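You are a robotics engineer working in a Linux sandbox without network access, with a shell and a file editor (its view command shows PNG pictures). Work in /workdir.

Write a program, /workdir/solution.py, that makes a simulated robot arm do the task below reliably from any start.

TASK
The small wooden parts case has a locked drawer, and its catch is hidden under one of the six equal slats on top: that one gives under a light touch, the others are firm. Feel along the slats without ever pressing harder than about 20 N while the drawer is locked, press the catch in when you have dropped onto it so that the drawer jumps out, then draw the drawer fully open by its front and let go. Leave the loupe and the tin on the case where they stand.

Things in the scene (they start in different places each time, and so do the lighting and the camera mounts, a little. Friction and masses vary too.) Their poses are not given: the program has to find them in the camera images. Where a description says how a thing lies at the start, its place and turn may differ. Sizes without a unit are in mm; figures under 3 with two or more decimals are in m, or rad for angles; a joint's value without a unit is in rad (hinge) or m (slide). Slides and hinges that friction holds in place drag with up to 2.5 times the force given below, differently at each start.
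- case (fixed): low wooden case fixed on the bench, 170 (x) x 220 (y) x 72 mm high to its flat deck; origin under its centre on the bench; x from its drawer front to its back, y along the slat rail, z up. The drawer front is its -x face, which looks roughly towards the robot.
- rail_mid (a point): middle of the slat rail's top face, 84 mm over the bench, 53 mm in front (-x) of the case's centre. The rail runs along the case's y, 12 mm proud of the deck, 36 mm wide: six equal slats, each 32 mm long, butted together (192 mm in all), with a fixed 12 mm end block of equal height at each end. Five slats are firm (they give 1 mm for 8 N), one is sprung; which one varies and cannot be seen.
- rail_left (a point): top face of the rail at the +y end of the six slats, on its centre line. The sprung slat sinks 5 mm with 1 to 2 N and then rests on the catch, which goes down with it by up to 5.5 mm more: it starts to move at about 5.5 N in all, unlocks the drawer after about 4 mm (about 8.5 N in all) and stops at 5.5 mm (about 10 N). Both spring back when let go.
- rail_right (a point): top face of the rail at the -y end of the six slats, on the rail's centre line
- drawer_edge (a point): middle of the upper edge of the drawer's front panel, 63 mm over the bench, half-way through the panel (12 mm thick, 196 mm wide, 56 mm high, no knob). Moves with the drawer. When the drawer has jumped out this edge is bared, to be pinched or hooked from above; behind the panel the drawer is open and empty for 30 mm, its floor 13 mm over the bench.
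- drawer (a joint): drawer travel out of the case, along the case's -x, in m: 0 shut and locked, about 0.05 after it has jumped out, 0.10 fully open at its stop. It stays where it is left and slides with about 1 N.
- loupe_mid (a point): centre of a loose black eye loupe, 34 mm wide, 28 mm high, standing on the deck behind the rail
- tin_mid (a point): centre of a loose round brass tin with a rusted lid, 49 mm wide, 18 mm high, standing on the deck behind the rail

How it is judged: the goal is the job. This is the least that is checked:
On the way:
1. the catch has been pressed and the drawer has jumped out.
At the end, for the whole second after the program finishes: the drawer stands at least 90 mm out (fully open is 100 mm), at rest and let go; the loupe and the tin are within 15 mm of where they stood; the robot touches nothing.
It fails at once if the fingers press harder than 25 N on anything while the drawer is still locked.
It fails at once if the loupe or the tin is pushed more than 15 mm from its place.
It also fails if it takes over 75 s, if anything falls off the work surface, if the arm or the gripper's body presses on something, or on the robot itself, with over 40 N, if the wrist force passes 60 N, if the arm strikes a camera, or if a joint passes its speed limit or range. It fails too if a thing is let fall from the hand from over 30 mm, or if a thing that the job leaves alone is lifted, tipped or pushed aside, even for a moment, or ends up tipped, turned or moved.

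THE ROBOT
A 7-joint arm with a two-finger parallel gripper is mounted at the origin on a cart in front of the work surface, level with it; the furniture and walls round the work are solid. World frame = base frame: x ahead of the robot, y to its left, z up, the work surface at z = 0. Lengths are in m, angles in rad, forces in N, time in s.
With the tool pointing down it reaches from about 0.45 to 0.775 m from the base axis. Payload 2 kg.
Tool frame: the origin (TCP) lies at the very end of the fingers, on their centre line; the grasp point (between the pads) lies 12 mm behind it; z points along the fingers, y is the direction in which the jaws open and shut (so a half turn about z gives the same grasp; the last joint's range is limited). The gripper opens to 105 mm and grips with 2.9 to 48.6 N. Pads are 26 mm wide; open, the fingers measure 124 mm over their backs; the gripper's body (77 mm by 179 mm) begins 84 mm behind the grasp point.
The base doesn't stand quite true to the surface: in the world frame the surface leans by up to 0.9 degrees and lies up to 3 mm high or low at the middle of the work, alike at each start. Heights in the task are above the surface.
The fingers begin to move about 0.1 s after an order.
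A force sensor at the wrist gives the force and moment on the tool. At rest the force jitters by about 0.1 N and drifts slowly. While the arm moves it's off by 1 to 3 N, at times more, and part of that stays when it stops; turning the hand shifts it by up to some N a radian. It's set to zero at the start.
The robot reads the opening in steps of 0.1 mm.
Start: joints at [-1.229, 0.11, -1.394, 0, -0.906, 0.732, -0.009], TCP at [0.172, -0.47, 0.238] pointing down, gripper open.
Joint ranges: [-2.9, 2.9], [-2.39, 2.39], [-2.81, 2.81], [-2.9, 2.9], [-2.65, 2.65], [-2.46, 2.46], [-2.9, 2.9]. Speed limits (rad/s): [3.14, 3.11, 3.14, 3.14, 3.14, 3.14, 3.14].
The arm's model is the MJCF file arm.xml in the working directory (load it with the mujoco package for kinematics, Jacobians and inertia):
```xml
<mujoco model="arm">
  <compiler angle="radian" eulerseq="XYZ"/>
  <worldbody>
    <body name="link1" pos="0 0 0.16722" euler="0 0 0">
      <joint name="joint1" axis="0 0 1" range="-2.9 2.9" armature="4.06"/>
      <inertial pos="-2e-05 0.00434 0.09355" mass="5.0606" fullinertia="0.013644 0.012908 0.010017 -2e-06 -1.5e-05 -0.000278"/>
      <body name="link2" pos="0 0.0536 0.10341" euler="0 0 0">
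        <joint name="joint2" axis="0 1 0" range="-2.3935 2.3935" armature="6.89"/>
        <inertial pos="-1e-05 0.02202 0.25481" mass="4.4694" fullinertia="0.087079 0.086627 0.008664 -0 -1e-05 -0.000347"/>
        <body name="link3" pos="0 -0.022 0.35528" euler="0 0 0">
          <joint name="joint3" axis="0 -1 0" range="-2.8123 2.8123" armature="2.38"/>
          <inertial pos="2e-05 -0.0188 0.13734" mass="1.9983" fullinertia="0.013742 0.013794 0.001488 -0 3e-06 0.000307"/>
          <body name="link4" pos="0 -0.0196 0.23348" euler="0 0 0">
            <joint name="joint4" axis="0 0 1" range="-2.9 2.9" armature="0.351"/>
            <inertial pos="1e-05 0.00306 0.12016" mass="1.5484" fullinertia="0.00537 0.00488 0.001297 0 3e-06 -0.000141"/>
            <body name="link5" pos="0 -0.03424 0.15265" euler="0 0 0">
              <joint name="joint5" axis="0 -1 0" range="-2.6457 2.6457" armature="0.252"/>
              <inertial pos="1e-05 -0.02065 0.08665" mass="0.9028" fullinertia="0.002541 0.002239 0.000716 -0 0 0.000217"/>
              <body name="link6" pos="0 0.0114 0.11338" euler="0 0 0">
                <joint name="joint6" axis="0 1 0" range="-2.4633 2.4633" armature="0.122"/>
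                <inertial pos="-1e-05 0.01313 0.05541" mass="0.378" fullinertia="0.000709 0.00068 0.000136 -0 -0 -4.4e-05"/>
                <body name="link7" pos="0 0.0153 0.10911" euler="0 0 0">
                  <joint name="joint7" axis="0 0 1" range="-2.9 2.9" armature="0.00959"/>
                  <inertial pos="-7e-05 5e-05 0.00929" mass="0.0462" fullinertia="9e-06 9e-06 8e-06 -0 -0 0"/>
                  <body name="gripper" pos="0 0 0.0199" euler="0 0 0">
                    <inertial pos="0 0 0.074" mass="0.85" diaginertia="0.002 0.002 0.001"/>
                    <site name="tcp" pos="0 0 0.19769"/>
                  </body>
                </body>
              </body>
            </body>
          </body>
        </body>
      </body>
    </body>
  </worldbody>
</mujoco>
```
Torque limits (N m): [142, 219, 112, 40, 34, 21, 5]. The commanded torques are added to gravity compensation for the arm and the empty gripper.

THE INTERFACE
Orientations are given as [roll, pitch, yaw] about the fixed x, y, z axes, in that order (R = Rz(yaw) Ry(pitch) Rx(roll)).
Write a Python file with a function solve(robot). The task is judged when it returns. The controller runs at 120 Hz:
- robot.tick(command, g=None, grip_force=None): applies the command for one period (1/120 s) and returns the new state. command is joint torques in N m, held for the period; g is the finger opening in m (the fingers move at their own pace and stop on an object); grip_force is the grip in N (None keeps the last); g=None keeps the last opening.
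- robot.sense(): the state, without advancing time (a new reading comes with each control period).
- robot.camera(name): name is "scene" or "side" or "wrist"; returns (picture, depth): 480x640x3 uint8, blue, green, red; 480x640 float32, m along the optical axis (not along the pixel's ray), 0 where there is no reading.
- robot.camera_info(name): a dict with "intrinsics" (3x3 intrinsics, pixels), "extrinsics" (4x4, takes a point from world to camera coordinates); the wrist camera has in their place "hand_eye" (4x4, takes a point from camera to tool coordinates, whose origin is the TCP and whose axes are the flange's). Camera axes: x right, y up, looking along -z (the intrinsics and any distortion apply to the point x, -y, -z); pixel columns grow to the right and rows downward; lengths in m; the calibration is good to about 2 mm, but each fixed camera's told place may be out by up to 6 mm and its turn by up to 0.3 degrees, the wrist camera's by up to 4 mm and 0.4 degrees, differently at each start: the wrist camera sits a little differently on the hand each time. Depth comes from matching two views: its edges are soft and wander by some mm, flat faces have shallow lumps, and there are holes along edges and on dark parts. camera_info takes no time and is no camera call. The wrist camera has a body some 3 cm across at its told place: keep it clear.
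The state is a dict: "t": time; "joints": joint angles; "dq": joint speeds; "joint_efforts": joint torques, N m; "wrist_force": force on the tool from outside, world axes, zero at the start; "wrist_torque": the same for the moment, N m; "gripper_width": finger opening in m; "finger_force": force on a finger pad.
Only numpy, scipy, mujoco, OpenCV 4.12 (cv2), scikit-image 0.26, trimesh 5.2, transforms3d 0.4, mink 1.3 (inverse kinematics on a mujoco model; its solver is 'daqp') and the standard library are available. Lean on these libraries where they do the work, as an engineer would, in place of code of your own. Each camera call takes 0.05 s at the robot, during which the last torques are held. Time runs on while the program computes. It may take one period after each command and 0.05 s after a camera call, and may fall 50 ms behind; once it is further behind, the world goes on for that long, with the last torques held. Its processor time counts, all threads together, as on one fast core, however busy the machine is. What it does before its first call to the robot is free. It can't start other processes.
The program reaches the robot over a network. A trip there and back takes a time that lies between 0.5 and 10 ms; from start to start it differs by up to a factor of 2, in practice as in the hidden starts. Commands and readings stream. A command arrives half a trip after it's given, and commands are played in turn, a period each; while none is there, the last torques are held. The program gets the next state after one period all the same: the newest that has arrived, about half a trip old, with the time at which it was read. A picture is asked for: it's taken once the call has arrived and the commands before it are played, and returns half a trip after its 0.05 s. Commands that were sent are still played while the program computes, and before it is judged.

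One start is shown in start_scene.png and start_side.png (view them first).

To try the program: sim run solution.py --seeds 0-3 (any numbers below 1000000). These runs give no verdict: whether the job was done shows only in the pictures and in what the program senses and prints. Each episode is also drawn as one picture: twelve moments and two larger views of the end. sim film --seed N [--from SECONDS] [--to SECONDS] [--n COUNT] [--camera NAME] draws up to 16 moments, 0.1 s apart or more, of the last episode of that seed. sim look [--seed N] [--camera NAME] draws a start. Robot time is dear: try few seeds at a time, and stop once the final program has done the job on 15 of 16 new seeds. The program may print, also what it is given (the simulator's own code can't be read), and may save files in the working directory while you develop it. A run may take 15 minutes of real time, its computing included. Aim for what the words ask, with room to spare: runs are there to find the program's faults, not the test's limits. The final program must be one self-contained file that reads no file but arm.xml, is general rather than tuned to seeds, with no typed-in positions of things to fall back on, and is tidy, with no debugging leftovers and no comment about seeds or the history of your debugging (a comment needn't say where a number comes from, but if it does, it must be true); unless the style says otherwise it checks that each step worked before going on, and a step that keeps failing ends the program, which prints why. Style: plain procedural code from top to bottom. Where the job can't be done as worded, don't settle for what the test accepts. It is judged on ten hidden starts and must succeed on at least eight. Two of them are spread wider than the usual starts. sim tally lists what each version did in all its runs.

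View /workdir/start_scene.png

View /workdir/start_side.png

```bash
cd /workdir; ls -la; sim --help; sim run --help; sim look --help; nproc
```

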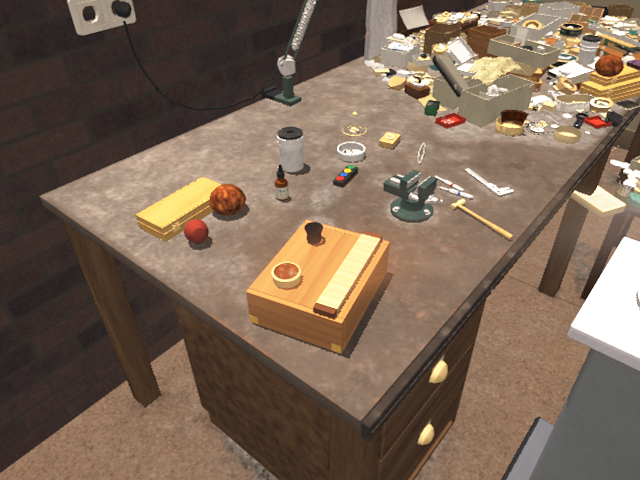

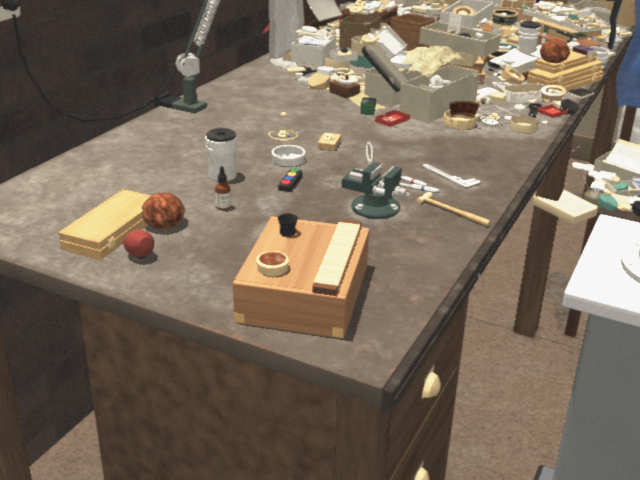

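```text
total 984
drwxr-xr-x  3 agent agent   4096 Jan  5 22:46 .
drwxr-xr-x 23 root  root    4096 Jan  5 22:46 ..
-rw-r--r--  1 agent agent   2399 Jan  1  1970 arm.xml
drwxr-xr-x  2 agent agent   4096 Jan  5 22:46 pics
-rw-r--r--  1 agent agent 503886 Jan  1  1970 start_scene.png
-rw-r--r--  1 agent agent 481103 Jan  1  1970 start_side.png
usage: sim [-h] {run,look,film,tally} ...

positional arguments:
  {run,look,film,tally}

options:
  -h, --help            show this help message and exit
usage: sim run [-h] [--seeds SEEDS] [--film] program

positional arguments:
  program

options:
  -h, --help     show this help message and exit
  --seeds SEEDS
  --film
usage: sim look [-h] [--seed SEED] [--camera CAMERA]

options:
  -h, --help       show this help message and exit
  --seed SEED
  --camera CAMERA
4
```

```bash
cd /workdir; ls pics; for s in 1 2 3 4 5 6; do sim look --seed $s --camera scene; done; sim look --seed 1 --camera wrist; ls pics; sim tally
```

```text
picture: /workdir/pics/look_1.png
picture: /workdir/pics/look_2.png
picture: /workdir/pics/look_3.png
picture: /workdir/pics/look_4.png
picture: /workdir/pics/look_5.png
picture: /workdir/pics/look_6.png
picture: /workdir/pics/look_7.png
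look_1.png
look_2.png
look_3.png
look_4.png
look_5.png
look_6.png
look_7.png
no runs yet
```

```bash
cd /workdir; python -c "
import cv2,numpy as np
I=[cv2.imread(f'pics/look_{i}.png') for i in range(1,8)]
print([i.shape for i in I])
I+= [I[0]*0]*2
cv2.imwrite('/tmp/m.png',np.vstack([np.hstack(I[i:i+3]) for i in (0,3,6)]))"
```

View /tmp/m.png

```text
[(480, 640, 3), (480, 640, 3), (480, 640, 3), (480, 640, 3), (480, 640, 3), (480, 640, 3), (480, 640, 3)]
```

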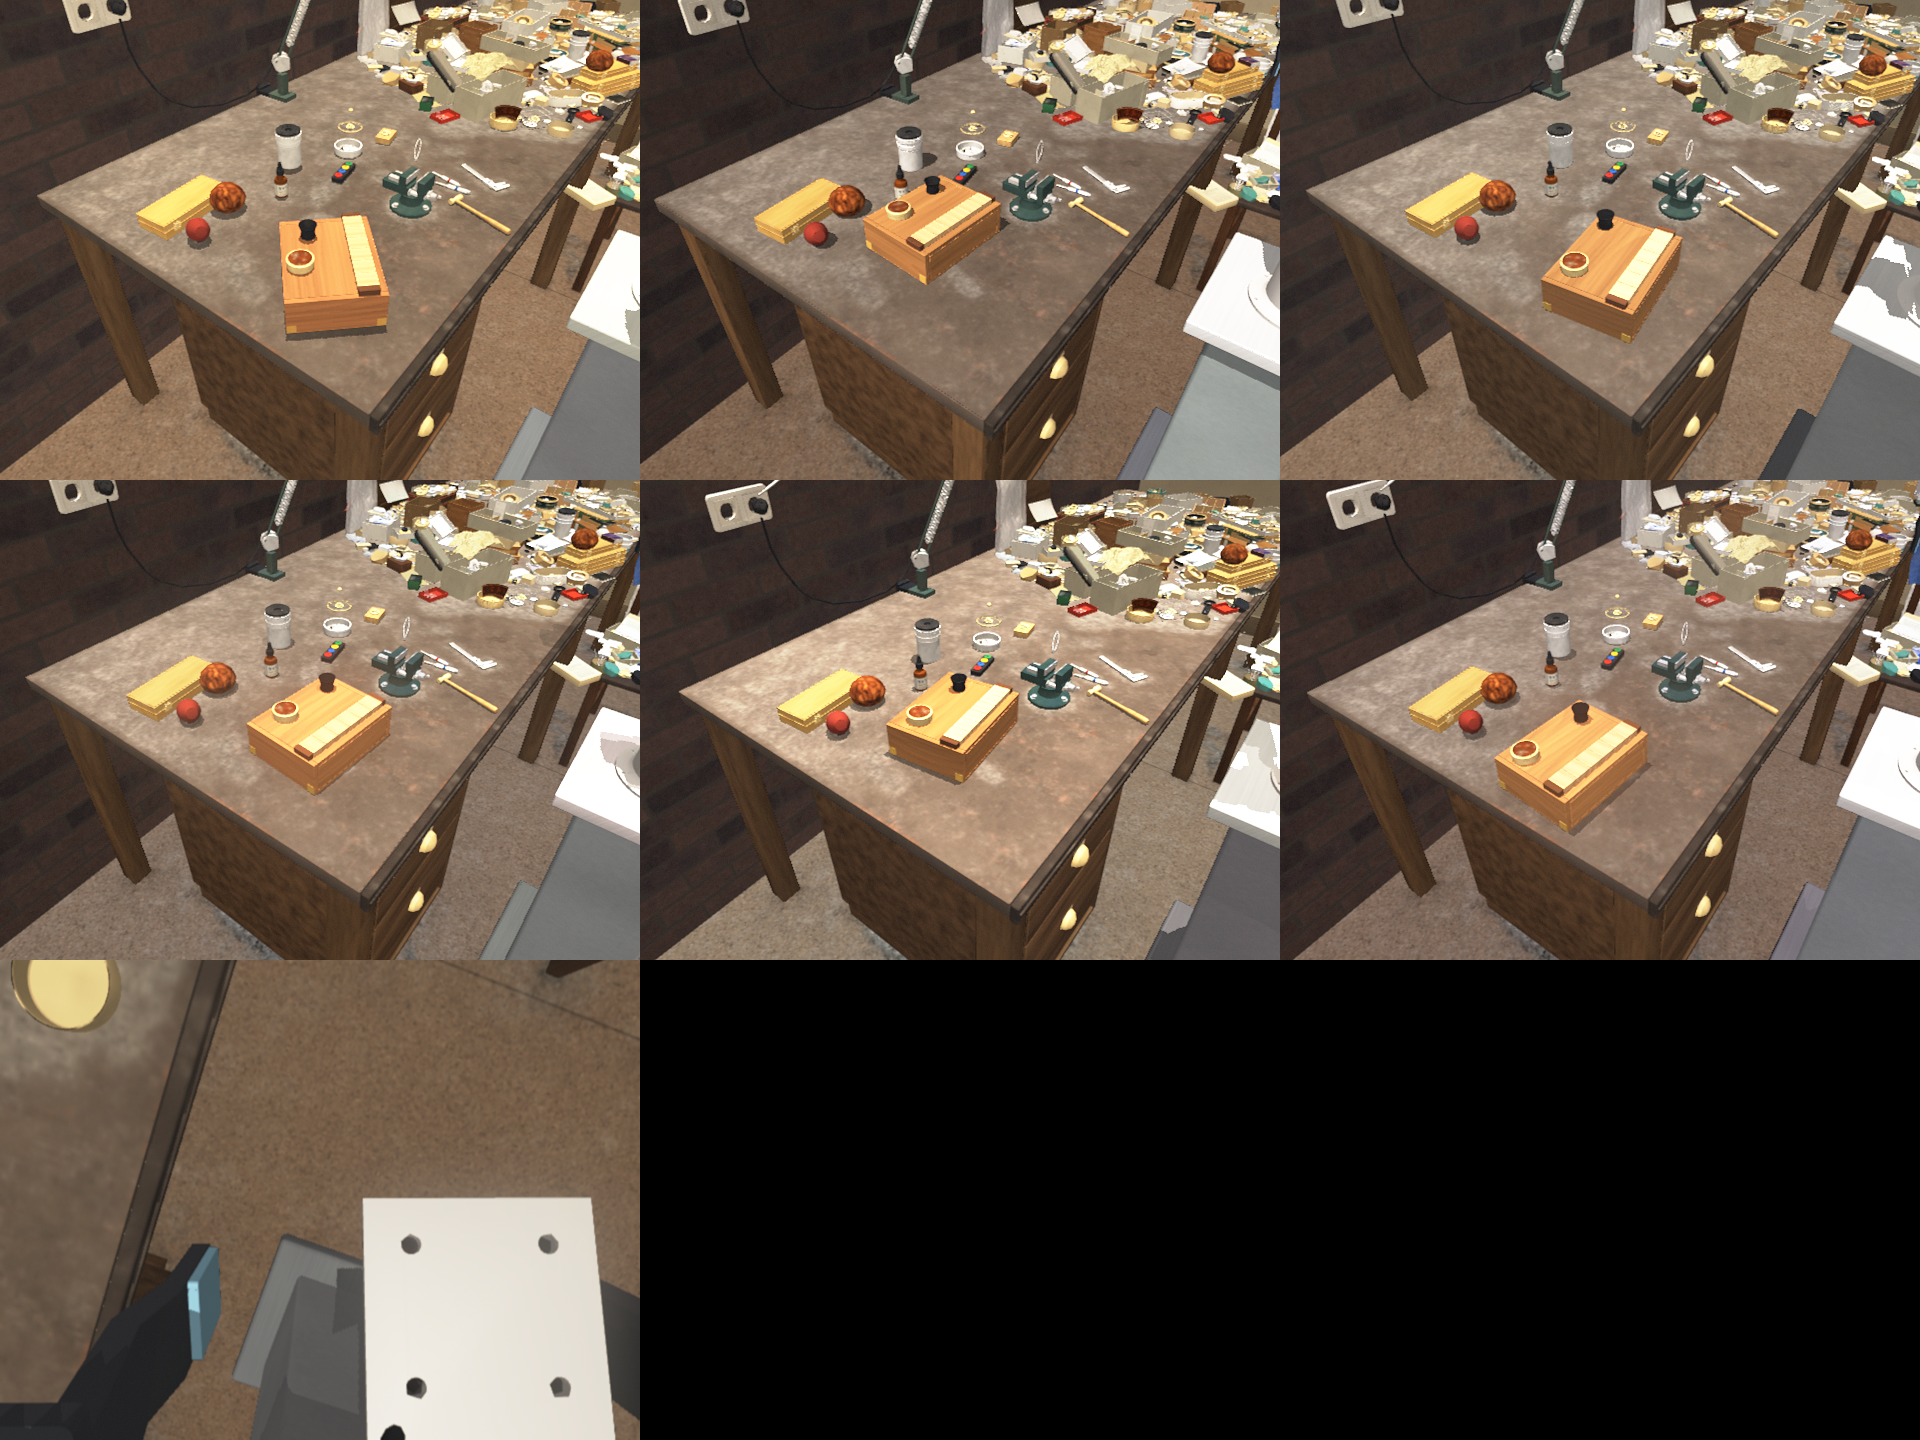

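```bash
cd /workdir; mkdir -p data; cat > cap.py <<'E'
import numpy as np, pickle, time
def solve(robot):
    np.set_printoptions(precision=4,suppress=True)
    print(robot.sense())
    D={}
    for n in ("scene","side","wrist"):
        i=robot.camera_info(n); print(n,i)
        D[n]=(i,)+tuple(robot.camera(n))
    D['s']=robot.sense()
    pickle.dump(D,open('data/cap_%d.pkl'%int(abs(D['scene'][0]['extrinsics'][0][3])*1e6),'wb'))
    for k in range(5): print(robot.tick(np.zeros(7)))
E
sim run cap.py --seeds 1-2; ls data pics
```

```text
seed 1: ran (1.5 s)
  peaks (forces smoothed over 0.04 s; joint_speed as a share of its limit): {'wrist_N': 0.02, 'joint_speed': 0.0}
  printed:
    {'t': 0.0, 'joints': array([-1.2289,  0.1107, -1.3945,  0.0001, -0.9061,  0.7317, -0.0089]), 'dq': array([-0.0007, -0.    ,  0.0009,  0.0007,  0.0005,  0.0007,  0.0004]), 'joint_efforts': array([  0.2076, -21.1064,  17.6058,  -0.4864,   1.4757,   0.001 ,
             0.0137]), 'wrist_force': array([0., 0., 0.]), 'wrist_torque': array([ 0.0026, -0.006 ,  0.0018]), 'finger_force': 0.0, 'gripper_width': 0.105216}
    scene {'intrinsics': array([[508.0859,   0.    , 328.9583],
           [  0.    , 508.0859, 242.2395],
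           [  0.    ,   0.    ,   1.    ]]), 'extrinsics': array([[-0.789 , -0.6144,  0.0055,  0.6346],
           [ 0.3889, -0.4924,  0.7786, -0.1056],
           [-0.4757,  0.6165,  0.6275, -0.9005],
           [ 0.    ,  0.    ,  0.    ,  1.    ]])}
    side {'intrinsics': array([[812.5154,   0.    , 314.9489],
           [  0.    , 812.5154, 225.7364],
           [  0.    ,   0.    ,   1.    ]]), 'extrinsics': array([[-0.8997, -0.4365,  0.0034,  0.5909],
           [ 0.2139, -0.4341,  0.8751, -0.0422],
           [-0.3805,  0.7881,  0.4839, -1.4146],
           [ 0.    ,  0.    ,  0.    ,  1.    ]])}
    wrist {'intrinsics': array([[538.408 ,   0.    , 315.4816],
           [  0.    , 538.408 , 240.973 ],
           [  0.    ,   0.    ,   1.    ]]), 'hand_eye': array([[-0.0003, -0.9728, -0.2317, -0.0687],
           [-1.    ,  0.0003, -0.0002,  0.0211],
           [ 0.0003,  0.2317, -0.9728, -0.1778],
           [ 0.    ,  0.    ,  0.    ,  1.    ]])}
    {'t': 0.1667, 'joints': array([-1.2289,  0.1107, -1.3946,  0.0001, -0.9061,  0.7317, -0.0089]), 'dq': array([-0.0005, -0.0002, -0.    ,  0.0006,  0.0001, -0.0001,  0.0004]), 'joint_efforts': array([  0.2111, -21.2562,  17.7699,  -0.5184,   1.4585,  -0.0068,
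            -0.0067]), 'wrist_force': array([-0.0294,  0.2018, -0.0647]), 'wrist_torque': array([0.0002, 0.0033, 0.0041]), 'finger_force': 0.0, 'gripper_width': 0.105216}
    {'t': 0.175, 'joints': array([-1.2289,  0.1107, -1.3946,  0.0001, -0.9061,  0.7317, -0.0089]), 'dq': array([ 0.0004, -0.0002, -0.0001, -0.0005, -0.0006, -0.0006, -0.0006]), 'joint_efforts': array([  0.2326, -21.2759,  17.7457,  -0.5076,   1.4834,  -0.0244,
             0.0268]), 'wrist_force': array([ 0.0443, -0.0929, -0.2025]), 'wrist_torque': array([0.0015, 0.0044, 0.0009]), 'finger_force': 0.0, 'gripper_width': 0.105216}
    {'t': 0.1833, 'joints': array([-1.2289,  0.1107, -1.3946,  0.0001, -0.9061,  0.7317, -0.0089]), 'dq': array([ 0.0008, -0.0004, -0.0008, -0.0002,  0.0001,  0.0002, -0.0006]), 'joint_efforts': array([  0.2213, -21.2672,  17.7508,  -0.5073,   1.4461,   0.0077,
             0.0128]), 'wrist_force': array([0.0836, 0.0917, 0.0823]), 'wrist_torque': array([-0.0042,  0.0059,  0.0042]), 'finger_force': 0.0, 'gripper_width': 0.105216}
    {'t': 0.1917, 'joints': array([-1.2289,  0.1107, -1.3945,  0.0001, -0.9061,  0.7317, -0.0089]), 'dq': array([-0.0004, -0.0011, -0.0004,  0.0005,  0.0011,  0.001 ,  0.0001]), 'joint_efforts': array([  0.2093, -21.271 ,  17.778 ,  -0.5262,   1.4599,  -0.022 ,
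             0.0333]), 'wrist_force': array([ 0.0468, -0.0254, -0.1073]), 'wrist_torque': array([ 0.0047,  0.0016, -0.0039]), 'finger_force': 0.0, 'gripper_width': 0.105216}
    {'t': 0.2, 'joints': array([-1.2289,  0.1107, -1.3946,  0.0001, -0.9061,  0.7317, -0.0089]), 'dq': array([-0.0002,  0.    , -0.0003, -0.0002,  0.0008,  0.0003,  0.0001]), 'joint_efforts': array([  0.221 , -21.2691,  17.7618,  -0.492 ,   1.4731,  -0.0042,
            -0.0027]), 'wrist_force': array([-0.1056, -0.0956, -0.2109]), 'wrist_torque': array([-0.0027,  0.0022, -0.0014]), 'finger_force': 0.0, 'gripper_width': 0.105216}
seed 2: ran (1.5 s)
  peaks (forces smoothed over 0.04 s; joint_speed as a share of its limit): {'wrist_N': 0.02, 'joint_speed': 0.0}
  printed:
    {'t': 0.0, 'joints': array([-1.2289,  0.1107, -1.3945,  0.0001, -0.9061,  0.7317, -0.0089]), 'dq': array([ 0.0005,  0.0003,  0.0005, -0.0007,  0.0004,  0.0002,  0.0001]), 'joint_efforts': array([  0.2053, -21.1204,  17.583 ,  -0.5047,   1.4663,  -0.0039,
            -0.0026]), 'wrist_force': array([0., 0., 0.]), 'wrist_torque': array([ 0.0007,  0.0034, -0.0019]), 'finger_force': 0.0, 'gripper_width': 0.105216}
    scene {'intrinsics': array([[508.0859,   0.    , 328.9583],
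           [  0.    , 508.0859, 242.2395],
           [  0.    ,   0.    ,   1.    ]]), 'extrinsics': array([[-0.7978, -0.6028,  0.0112,  0.5936],
           [ 0.3871, -0.4979,  0.7761, -0.105 ],
           [-0.4622,  0.6235,  0.6305, -0.9122],
           [ 0.    ,  0.    ,  0.    ,  1.    ]])}
    side {'intrinsics': array([[812.5154,   0.    , 314.9489],
           [  0.    , 812.5154, 225.7364],
           [  0.    ,   0.    ,   1.    ]]), 'extrinsics': array([[-0.889 , -0.4576, -0.0133,  0.6336],
           [ 0.2085, -0.4305,  0.8781, -0.0481],
           [-0.4076,  0.778 ,  0.4782, -1.3884],
           [ 0.    ,  0.    ,  0.    ,  1.    ]])}
    wrist {'intrinsics': array([[538.408 ,   0.    , 315.4816],
           [  0.    , 538.408 , 240.973 ],
           [  0.    ,   0.    ,   1.    ]]), 'hand_eye': array([[-0.0003, -0.9728, -0.2317, -0.0687],
           [-1.    ,  0.0003, -0.0002,  0.0211],
           [ 0.0003,  0.2317, -0.9728, -0.1778],
           [ 0.    ,  0.    ,  0.    ,  1.    ]])}
    {'t': 0.1667, 'joints': array([-1.2289,  0.1106, -1.3945,  0.0001, -0.9061,  0.7317, -0.0089]), 'dq': array([-0.001 , -0.0004,  0.001 ,  0.0007, -0.0001,  0.0002, -0.0005]), 'joint_efforts': array([  0.2247, -21.2539,  17.76  ,  -0.5231,   1.4785,  -0.0116,
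            -0.0064]), 'wrist_force': array([-0.0449,  0.0809, -0.0129]), 'wrist_torque': array([0.0027, 0.0072, 0.0044]), 'finger_force': 0.0, 'gripper_width': 0.105216}
    {'t': 0.175, 'joints': array([-1.2289,  0.1107, -1.3946,  0.0001, -0.9061,  0.7317, -0.0089]), 'dq': array([-0.0002,  0.0001, -0.0005,  0.0005,  0.0005,  0.0006,  0.    ]), 'joint_efforts': array([  0.2016, -21.2561,  17.7624,  -0.5218,   1.4606,   0.017 ,
            -0.019 ]), 'wrist_force': array([-0.0437, -0.2342,  0.127 ]), 'wrist_torque': array([-0.0022,  0.0014, -0.0065]), 'finger_force': 0.0, 'gripper_width': 0.105216}
    {'t': 0.1833, 'joints': array([-1.2289,  0.1107, -1.3945,  0.0001, -0.9061,  0.7317, -0.0089]), 'dq': array([ 0.    ,  0.0002,  0.0001,  0.    , -0.0006,  0.0001,  0.    ]), 'joint_efforts': array([  0.2508, -21.2489,  17.7642,  -0.5009,   1.4658,  -0.001 ,
             0.0046]), 'wrist_force': array([-0.1448, -0.2121,  0.1759]), 'wrist_torque': array([-0.001 ,  0.0091, -0.0044]), 'finger_force': 0.0, 'gripper_width': 0.105216}
    {'t': 0.1917, 'joints': array([-1.2289,  0.1107, -1.3945,  0.0001, -0.9061,  0.7317, -0.0089]), 'dq': array([ 0.0005,  0.0008, -0.0006, -0.0004, -0.0004,  0.0004, -0.0005]), 'joint_efforts': array([  0.1853, -21.2608,  17.7594,  -0.5054,   1.4554,  -0.0148,
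             0.0063]), 'wrist_force': array([ 0.3705, -0.0223, -0.1041]), 'wrist_torque': array([ 0.0024, -0.0017, -0.0024]), 'finger_force': 0.0, 'gripper_width': 0.105216}
    {'t': 0.2, 'joints': array([-1.2289,  0.1107, -1.3946,  0.0001, -0.9061,  0.7317, -0.0089]), 'dq': array([ 0.0002, -0.    , -0.0001, -0.0007, -0.0003,  0.0003,  0.0001]), 'joint_efforts': array([  0.1855, -21.2487,  17.7509,  -0.4942,   1.4626,  -0.019 ,
            -0.0174]), 'wrist_force': array([-0.1698, -0.1887, -0.3152]), 'wrist_torque': array([-0.0045,  0.0003, -0.0015]), 'finger_force': 0.0, 'gripper_width': 0.105216}
seed 1 drawn, picture: /workdir/pics/film_2_1.png
seed 2 drawn, picture: /workdir/pics/film_2_2.png
2 run
data:
cap_593628.pkl
cap_634573.pkl

pics:
film_2_1.png
film_2_2.png
look_1.png
look_2.png
look_3.png
look_4.png
look_5.png
look_6.png
look_7.png
```

```bash
cd /workdir; cat > /tmp/v.py <<'E'
import pickle,glob,numpy as np,cv2
rows=[]
for f in sorted(glob.glob('data/cap*')):
    D=pickle.load(open(f,'rb')); row=[]
    for n in ('scene','side'):
        i,img,d=D[n];K=i['intrinsics'];T=np.linalg.inv(i['extrinsics']);print(T[:3,3])
        v,u=np.nonzero(d>0);z=d[v,u]
        P=np.c_[(u-K[0,2])/K[0,0]*z,-(v-K[1,2])/K[1,1]*z,-z]@T[:3,:3].T+T[:3,3]
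        m=(P[:,0]>0.1)&(P[:,0]<1.1)&(P[:,1]>-.6)&(P[:,1]<.4)&(P[:,2]>-.05)
        P=P[m];c=img[v,u][m];o=np.argsort(P[:,2]);P=P[o];c=c[o]
        r=((1.1-P[:,0])*300).astype(int);cc=((.4-P[:,1])*300).astype(int)
        A=np.zeros((300,300,3),np.uint8);A[r,cc]=c
        H=np.zeros((300,300),np.uint8);H[r,cc]=np.clip((P[:,2]+.02)/.13*255,0,255)
        row+=[A,cv2.applyColorMap(H,cv2.COLORMAP_TURBO)]
        print(P[:,2].max())
    rows.append(np.hstack(row))
cv2.imwrite('/tmp/m.png',cv2.resize(np.vstack(rows),None,fx=1.6,fy=1.6,interpolation=0))
import mujoco
m=mujoco.MjModel.from_xml_path('arm.xml');d=mujoco.MjData(m);d.qpos[:]=D['s']['joints'];mujoco.mj_forward(m,d);print(d.site_xpos,d.site_xmat.reshape(3,3),d.xpos, mujoco.__version__)
E
python /tmp/v.py
```

View /tmp/m.png

```text
[0.09261301 0.87434012 0.64994377]
0.3342761228331572
[0.00742514 1.34935849 0.71453911]
0.14734727968153127
[0.11339605 0.89299282 0.64373991]
0.1554332935574137
[0.00238911 1.35443721 0.71946944]
0.42840421357918407
[[ 0.17176248 -0.46927451  0.23787898]] [[-3.43615585e-01  9.39110310e-01 -3.95285727e-04]
 [ 9.39109313e-01  3.43615797e-01  1.37195838e-03]
 [ 1.42424668e-03  1.00209775e-04 -9.99998981e-01]] [[ 0.          0.          0.        ]
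 [ 0.          0.          0.16722   ]
 [ 0.05049806  0.01796958  0.27063   ]
 [ 0.04292433 -0.02636875  0.62373711]
 [ 0.10256523 -0.25243475  0.63904063]
 [ 0.1213732  -0.40742059  0.64904312]
 [ 0.15747709 -0.47485218  0.56457731]
 [ 0.17184849 -0.46957303  0.45546876]
 [ 0.17184063 -0.46954573  0.43556878]] 3.10.0
```

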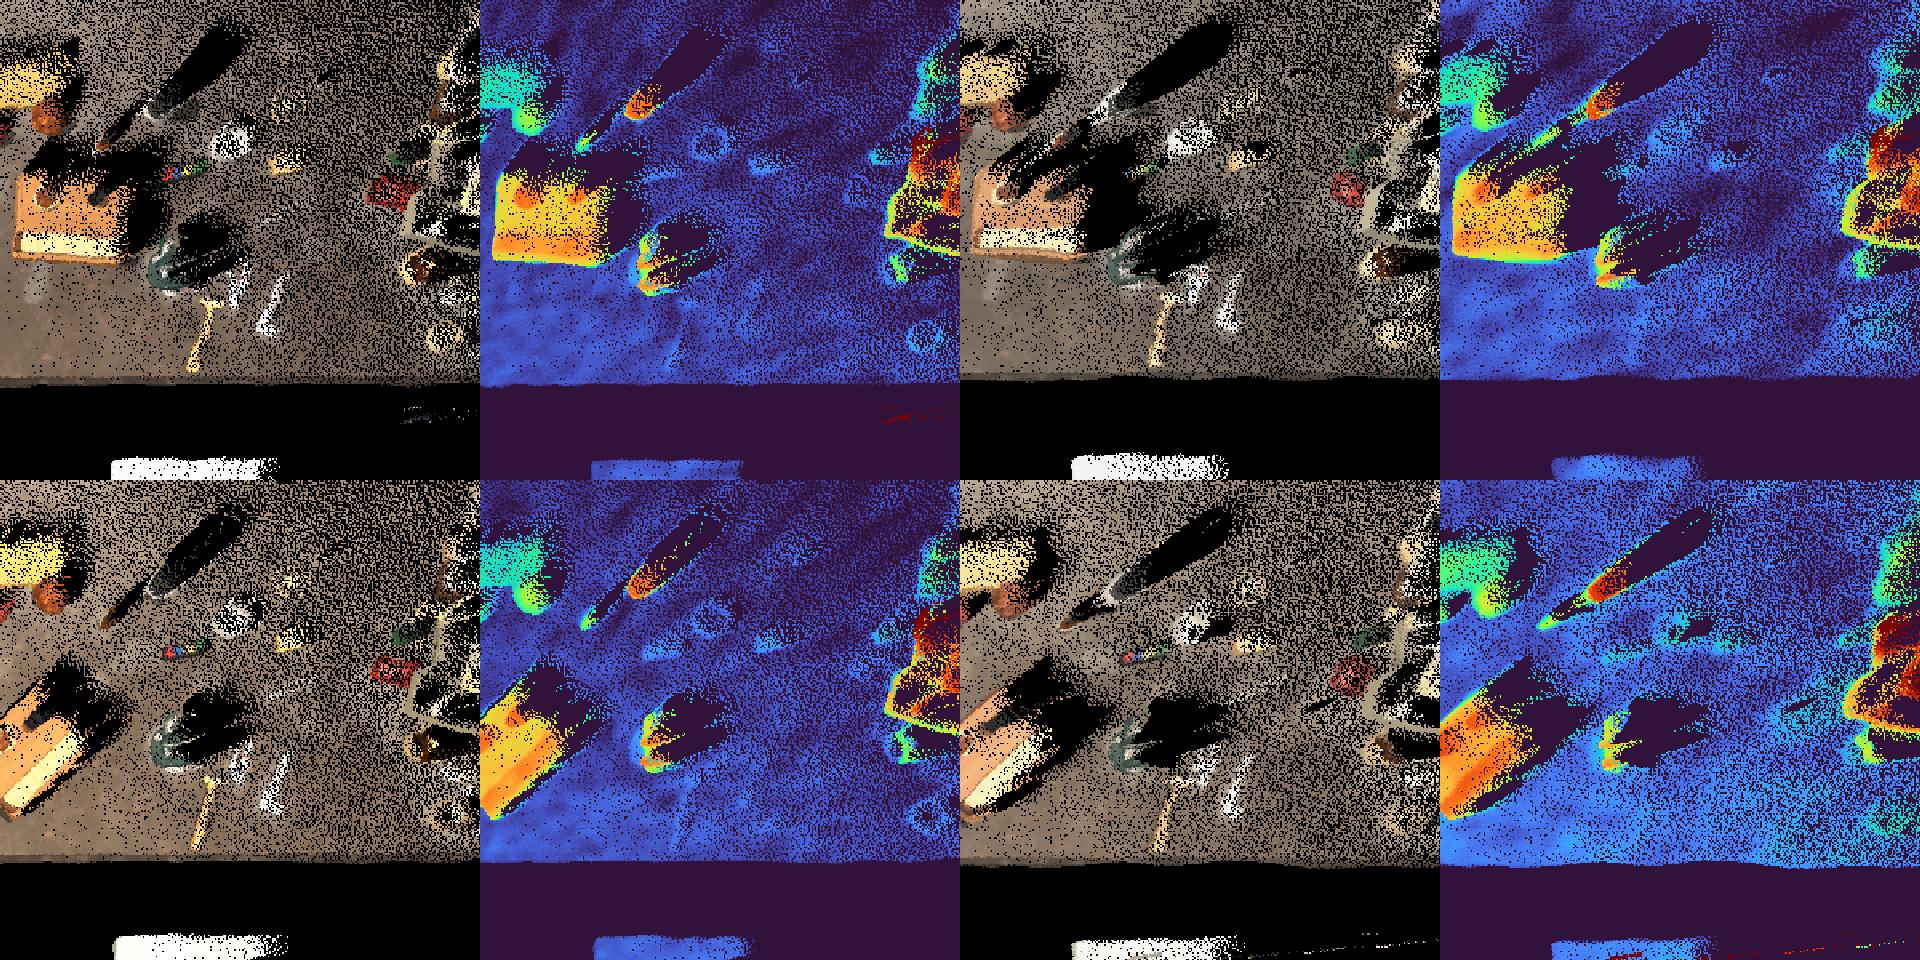

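```bash
cd /workdir; cat > solution.py <<'E'
"""Find the sprung slat of the parts case by touch, press its catch and draw the drawer open."""
from types import SimpleNamespace

import cv2
import mink
import mujoco
import numpy as np
from scipy.spatial.transform import Rotation
from skimage.measure import label, regionprops

DT = 1 / 120
UP = np.array([0.0, 0.0, 1.0])

# The case (m).
DECK_SIZE = np.array([0.220, 0.170])
RAIL_HEIGHT = 0.084
RAIL_SIZE = np.array([0.192, 0.036])
SLAT_COUNT = 6
SLAT_LENGTH = 0.032

# Joint servo: gains per unit of inertia.
KP, KD, KI = 260.0, 26.0, 900.0
FRICTION = np.zeros(7)
INTEGRAL_LIMIT = np.array([12.0, 15.0, 10.0, 4.0, 4.0, 2.5, 1.0])
TORQUE_LIMIT = 0.7 * np.array([142, 219, 112, 40, 34, 21, 5])


# ---------------------------------------------------------------- motion

def heading(yaw):
    return np.array([np.cos(yaw), np.sin(yaw), 0.0])


def tool_rotation(yaw):
    """Tool pointing down, with the wrist camera on the side that heading(yaw) points to."""
    return Rotation.from_euler("xyz", [0.0, np.pi, yaw]).as_matrix()


def tool_pose(arm, joints):
    arm.data.qpos[:] = joints
    mujoco.mj_kinematics(arm.model, arm.data)
    pose = np.eye(4)
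    pose[:3, :3] = arm.data.site("tcp").xmat.reshape(3, 3)
    pose[:3, 3] = arm.data.site("tcp").xpos
    return pose


def tip(arm):
    return tool_pose(arm, arm.state["joints"])[:3, 3]


def connect(robot):
    """Gather the arm's model, its newest state and the servo's set points."""
    model = mujoco.MjModel.from_xml_path("arm.xml")
    arm = SimpleNamespace(
        robot=robot, model=model, data=mujoco.MjData(model), config=mink.Configuration(model),
        frame_task=mink.FrameTask("tcp", "site", position_cost=1.0, orientation_cost=0.5),
        posture_task=mink.PostureTask(model, cost=1e-3),
        limits=[mink.ConfigurationLimit(model, min_distance_from_limits=0.05)],
        speeds=np.zeros(7), integral=np.zeros(7))
    arm.state = robot.sense()
    arm.joints = arm.state["joints"].copy()
    arm.home = arm.joints.copy()
    pose = tool_pose(arm, arm.joints)
    arm.point, arm.yaw = pose[:3, 3], np.arctan2(-pose[1, 0], -pose[0, 0])
    return arm


def inverse_kinematics(arm, point, yaw, guess, iterations):
    """Joints that put the tool at point and yaw, with the arm shaped much as at the start."""
    rotation = mink.SO3.from_matrix(tool_rotation(yaw))
    arm.frame_task.set_target(mink.SE3.from_rotation_and_translation(rotation, point))
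    arm.posture_task.set_target(np.r_[guess[0], arm.home[1:6], guess[6]])
    arm.config.update(guess)
    for _ in range(iterations):
        step = mink.solve_ik(arm.config, [arm.frame_task, arm.posture_task], 1.0, "daqp",
                             damping=1e-7, limits=arm.limits)
        arm.config.integrate_inplace(step, 1.0 / max(1.0, np.abs(step).max() / 0.3))
    if np.linalg.norm(arm.frame_task.compute_error(arm.config)) > 0.002:
        raise RuntimeError(f"the arm cannot reach {np.round(point, 3)}")
    return arm.config.q


def servo(arm, joints, opening=None, grip=None):
    """Track the joint set point for one control period."""
    speeds = (joints - arm.joints) / DT
    accelerations = np.clip((speeds - arm.speeds) / DT, -6.0, 6.0)
    error = arm.joints - arm.state["joints"]
    arm.joints, arm.speeds = joints, speeds
    arm.data.qpos[:] = arm.state["joints"]
    arm.data.qvel[:] = speeds
    mujoco.mj_forward(arm.model, arm.data)
    drive, growth = np.zeros(7), np.zeros(7)
    mujoco.mj_mulM(arm.model, arm.data, drive,
                   accelerations + KP * error + KD * (speeds - arm.state["dq"]))
    mujoco.mj_mulM(arm.model, arm.data, growth, KI * error * DT)
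    arm.integral = np.clip(arm.integral + growth, -INTEGRAL_LIMIT, INTEGRAL_LIMIT)
    torque = drive + arm.integral + FRICTION * np.tanh(speeds / 0.01)
    arm.state = arm.robot.tick(np.clip(torque, -TORQUE_LIMIT, TORQUE_LIMIT), opening, grip)


def hold(arm, seconds, opening=None, grip=None):
    """Stand still; returns the mean wrist force over the last tenth of a second."""
    forces = []
    for _ in range(round(seconds / DT)):
        servo(arm, arm.joints, opening, grip)
        forces.append(arm.state["wrist_force"])
    return np.mean(forces[-12:], axis=0)


def smooth_steps(seconds):
    s = np.linspace(0.0, 1.0, round(seconds / DT) + 1)[1:]
    return s ** 3 * (10 - 15 * s + 6 * s ** 2)


def step_to(arm, point, yaw):
    servo(arm, inverse_kinematics(arm, point, yaw, arm.joints, 2))
    arm.point, arm.yaw = point, yaw


def move(arm, point, yaw, speed=0.12):
    """Move the tool along a straight line."""
    start, start_yaw = arm.point, arm.yaw
    seconds = 0.35 + max(np.linalg.norm(point - start) / speed, abs(yaw - start_yaw) / 1.2)
    for s in smooth_steps(seconds):
        step_to(arm, start + s * (point - start), start_yaw + s * (yaw - start_yaw))


def swing(arm, point, yaw):
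    """Move in joint space, so that the tool sweeps round the base."""
    turn = np.arctan2(point[1], point[0]) - np.arctan2(arm.point[1], arm.point[0])
    start = arm.joints
    guess = start + np.r_[turn, np.zeros(5), turn - (yaw - arm.yaw)]
    guess[6] = np.clip(guess[6], -2.8, 2.8)
    goal = inverse_kinematics(arm, point, yaw, guess, 25)
    for s in smooth_steps(0.6 + np.abs(goal - start).max() / 0.7):
        servo(arm, start + s * (goal - start))
    arm.point, arm.yaw = point, yaw


# ---------------------------------------------------------------- vision

def take_view(arm, name):
    """A picture, the world point seen in each pixel, and the 3x4 world-to-pixel projection."""
    info = arm.robot.camera_info(name)
    if name == "wrist":
        pose = tool_pose(arm, arm.state["joints"]) @ info["hand_eye"]
    else:
        pose = np.linalg.inv(info["extrinsics"])
    pose = pose @ np.diag([1.0, -1.0, -1.0, 1.0])
    picture, depth = arm.robot.camera(name)
    arm.state = arm.robot.sense()
    hold(arm, 0.1)
    return make_view(picture, depth, info["intrinsics"], pose)


def make_view(picture, depth, intrinsics, pose):
    rise = (pose[:3, :3] @ np.linalg.inv(intrinsics))[2]
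    rows, columns = np.ogrid[:depth.shape[0], :depth.shape[1]]
    height = pose[2, 3] + depth * (rise[0] * columns + rise[1] * rows + rise[2])
    height = np.where(depth > 0, height, np.nan).astype(np.float32)
    return picture, height, intrinsics @ np.linalg.inv(pose)[:3]


def plan_view(view, centre, yaw, half_size, cell):
    """Picture and heights, resampled on the level plane through centre; columns run along yaw."""
    picture, height, projection = view
    across, along = heading(yaw), heading(yaw + np.pi / 2)
    corner = centre - half_size * (across + along)
    grid = np.column_stack([cell * across, cell * along, corner])
    homography = projection @ np.vstack([grid, [0, 0, 1]])
    size = (round(2 * half_size / cell) + 1,) * 2
    picture = cv2.warpPerspective(picture, homography, size,
                                  flags=cv2.INTER_LINEAR | cv2.WARP_INVERSE_MAP)
    height = cv2.warpPerspective(height, homography, size, borderValue=np.nan,
                                 flags=cv2.INTER_NEAREST | cv2.WARP_INVERSE_MAP)
    return picture, height, grid


def morph(mask, operation, cells):
    kernel = cv2.getStructuringElement(cv2.MORPH_ELLIPSE, (round(cells) | 1,) * 2)
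    return cv2.morphologyEx(mask.astype(np.uint8), operation, kernel) > 0


def find_rail(view, centre, half_size, cell):
    """Middle of the pale strip of slats on a plateau of the case's height, and the case's yaw."""
    picture, height, grid = plan_view(view, centre, 0.0, half_size, cell)
    plateau = morph(np.abs(height - RAIL_HEIGHT) < 0.03, cv2.MORPH_CLOSE, 0.015 / cell)
    if not plateau.any():
        return None
    paleness = cv2.divide(picture[..., 1], picture[..., 2], scale=200)
    best, best_misfit = None, 0.35
    for level in range(150, 196, 6):
        pale = morph(plateau & (paleness > level), cv2.MORPH_OPEN, 0.012 / cell)
        for outline in cv2.findContours(pale.astype(np.uint8), cv2.RETR_LIST, cv2.CHAIN_APPROX_NONE)[0]:
            middle, sides, angle = cv2.minAreaRect(outline)
            size = (np.array([max(sides), min(sides)]) + 0.5) * cell
            misfit = np.abs(size - RAIL_SIZE).sum() / 0.08
            if misfit < best_misfit:
                point = grid @ [*middle, 1.0]
                yaw = np.radians(angle + (90 if sides[0] > sides[1] else 0))
                bearing = np.arctan2(point[1], point[0])
                best = point, bearing + (yaw - bearing + np.pi / 2) % np.pi - np.pi / 2
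                best_misfit = misfit
    return best
E
cat > /tmp/t.py <<'E'
import sys;sys.path.insert(0,'.')
from solution import *
import pickle,glob,time
for f in sorted(glob.glob('data/cap*')):
    D=pickle.load(open(f,'rb'))
    for n in ('scene','side'):
        i,img,d=D[n]; t=time.time()
        v=make_view(img,d,i['intrinsics'],np.linalg.inv(i['extrinsics'])@np.diag([1,-1,-1,1]))
        print(n,find_rail(v,np.array([.6,0,.084]),.8,.003),time.time()-t)
class R:
    def sense(s): return D['s']
a=connect(R());print(a.point,a.yaw)
for r in (.3,.35,.4,.45,.6,.7,.77):
  for z in (.045,.22):
    t=time.time()
    try: print(r,z,inverse_kinematics(a,np.array([r,0,z]),1.0,np.r_[0,a.home[1:6],-1],25).round(2),time.time()-t)
    except Exception as e: print(e)
E
python /tmp/t.py
```

```text
scene (array([0.57900446, 0.27106656, 0.084     ]), np.float64(-0.0665682414495663)) 0.04658222198486328
side (array([0.58884299, 0.27681662, 0.084     ]), np.float64(-0.06442679361703307)) 0.027682065963745117
scene (array([0.48723314, 0.32241483, 0.084     ]), np.float64(0.7727406247894923)) 0.023270368576049805
side (array([0.48550009, 0.31750009, 0.084     ]), np.float64(0.7853981633974483)) 0.020639419555664062
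[ 0.17176248 -0.46927451  0.23787898] -1.2200317463130446
0.3 0.045 [-0.01 -0.28 -2.21 -0.   -0.89  0.33 -1.01] 0.0035436153411865234
0.3 0.22 [-0.01 -0.43 -1.88 -0.   -1.09  0.6  -1.01] 0.0024487972259521484
0.35 0.045 [-0.01 -0.13 -2.09 -0.   -0.84  0.35 -1.01] 0.002150297164916992
0.35 0.22 [-0.01 -0.29 -1.78 -0.   -1.03  0.61 -1.01] 0.0021619796752929688
0.4 0.045 [-0.01  0.01 -1.96 -0.   -0.8   0.38 -1.01] 0.0021300315856933594
0.4 0.22 [-0.01 -0.15 -1.68 -0.   -0.98  0.63 -1.01] 0.0018794536590576172
0.45 0.045 [-0.01  0.13 -1.83 -0.   -0.77  0.41 -1.01] 0.002138853073120117
0.45 0.22 [-0.01 -0.02 -1.56 -0.   -0.94  0.66 -1.01] 0.00185394287109375
0.6 0.045 [-0.01  0.5  -1.37 -0.   -0.7   0.57 -1.01] 0.0020766258239746094
0.6 0.22 [-0.01  0.38 -1.13 -0.   -0.81  0.82 -1.01] 0.0018672943115234375
0.7 0.045 [-0.01  0.76 -1.   -0.   -0.64  0.74 -1.01] 0.0023915767669677734
0.7 0.22 [-0.01  0.67 -0.76  0.   -0.68  1.03 -1.01] 0.0018661022186279297
0.77 0.045 [-0.01  0.97 -0.68  0.   -0.55  0.94 -1.01] 0.0021054744720458984
0.77 0.22 [-0.01  0.93 -0.4   0.   -0.48  1.33 -1.01] 0.0018317699432373047
```

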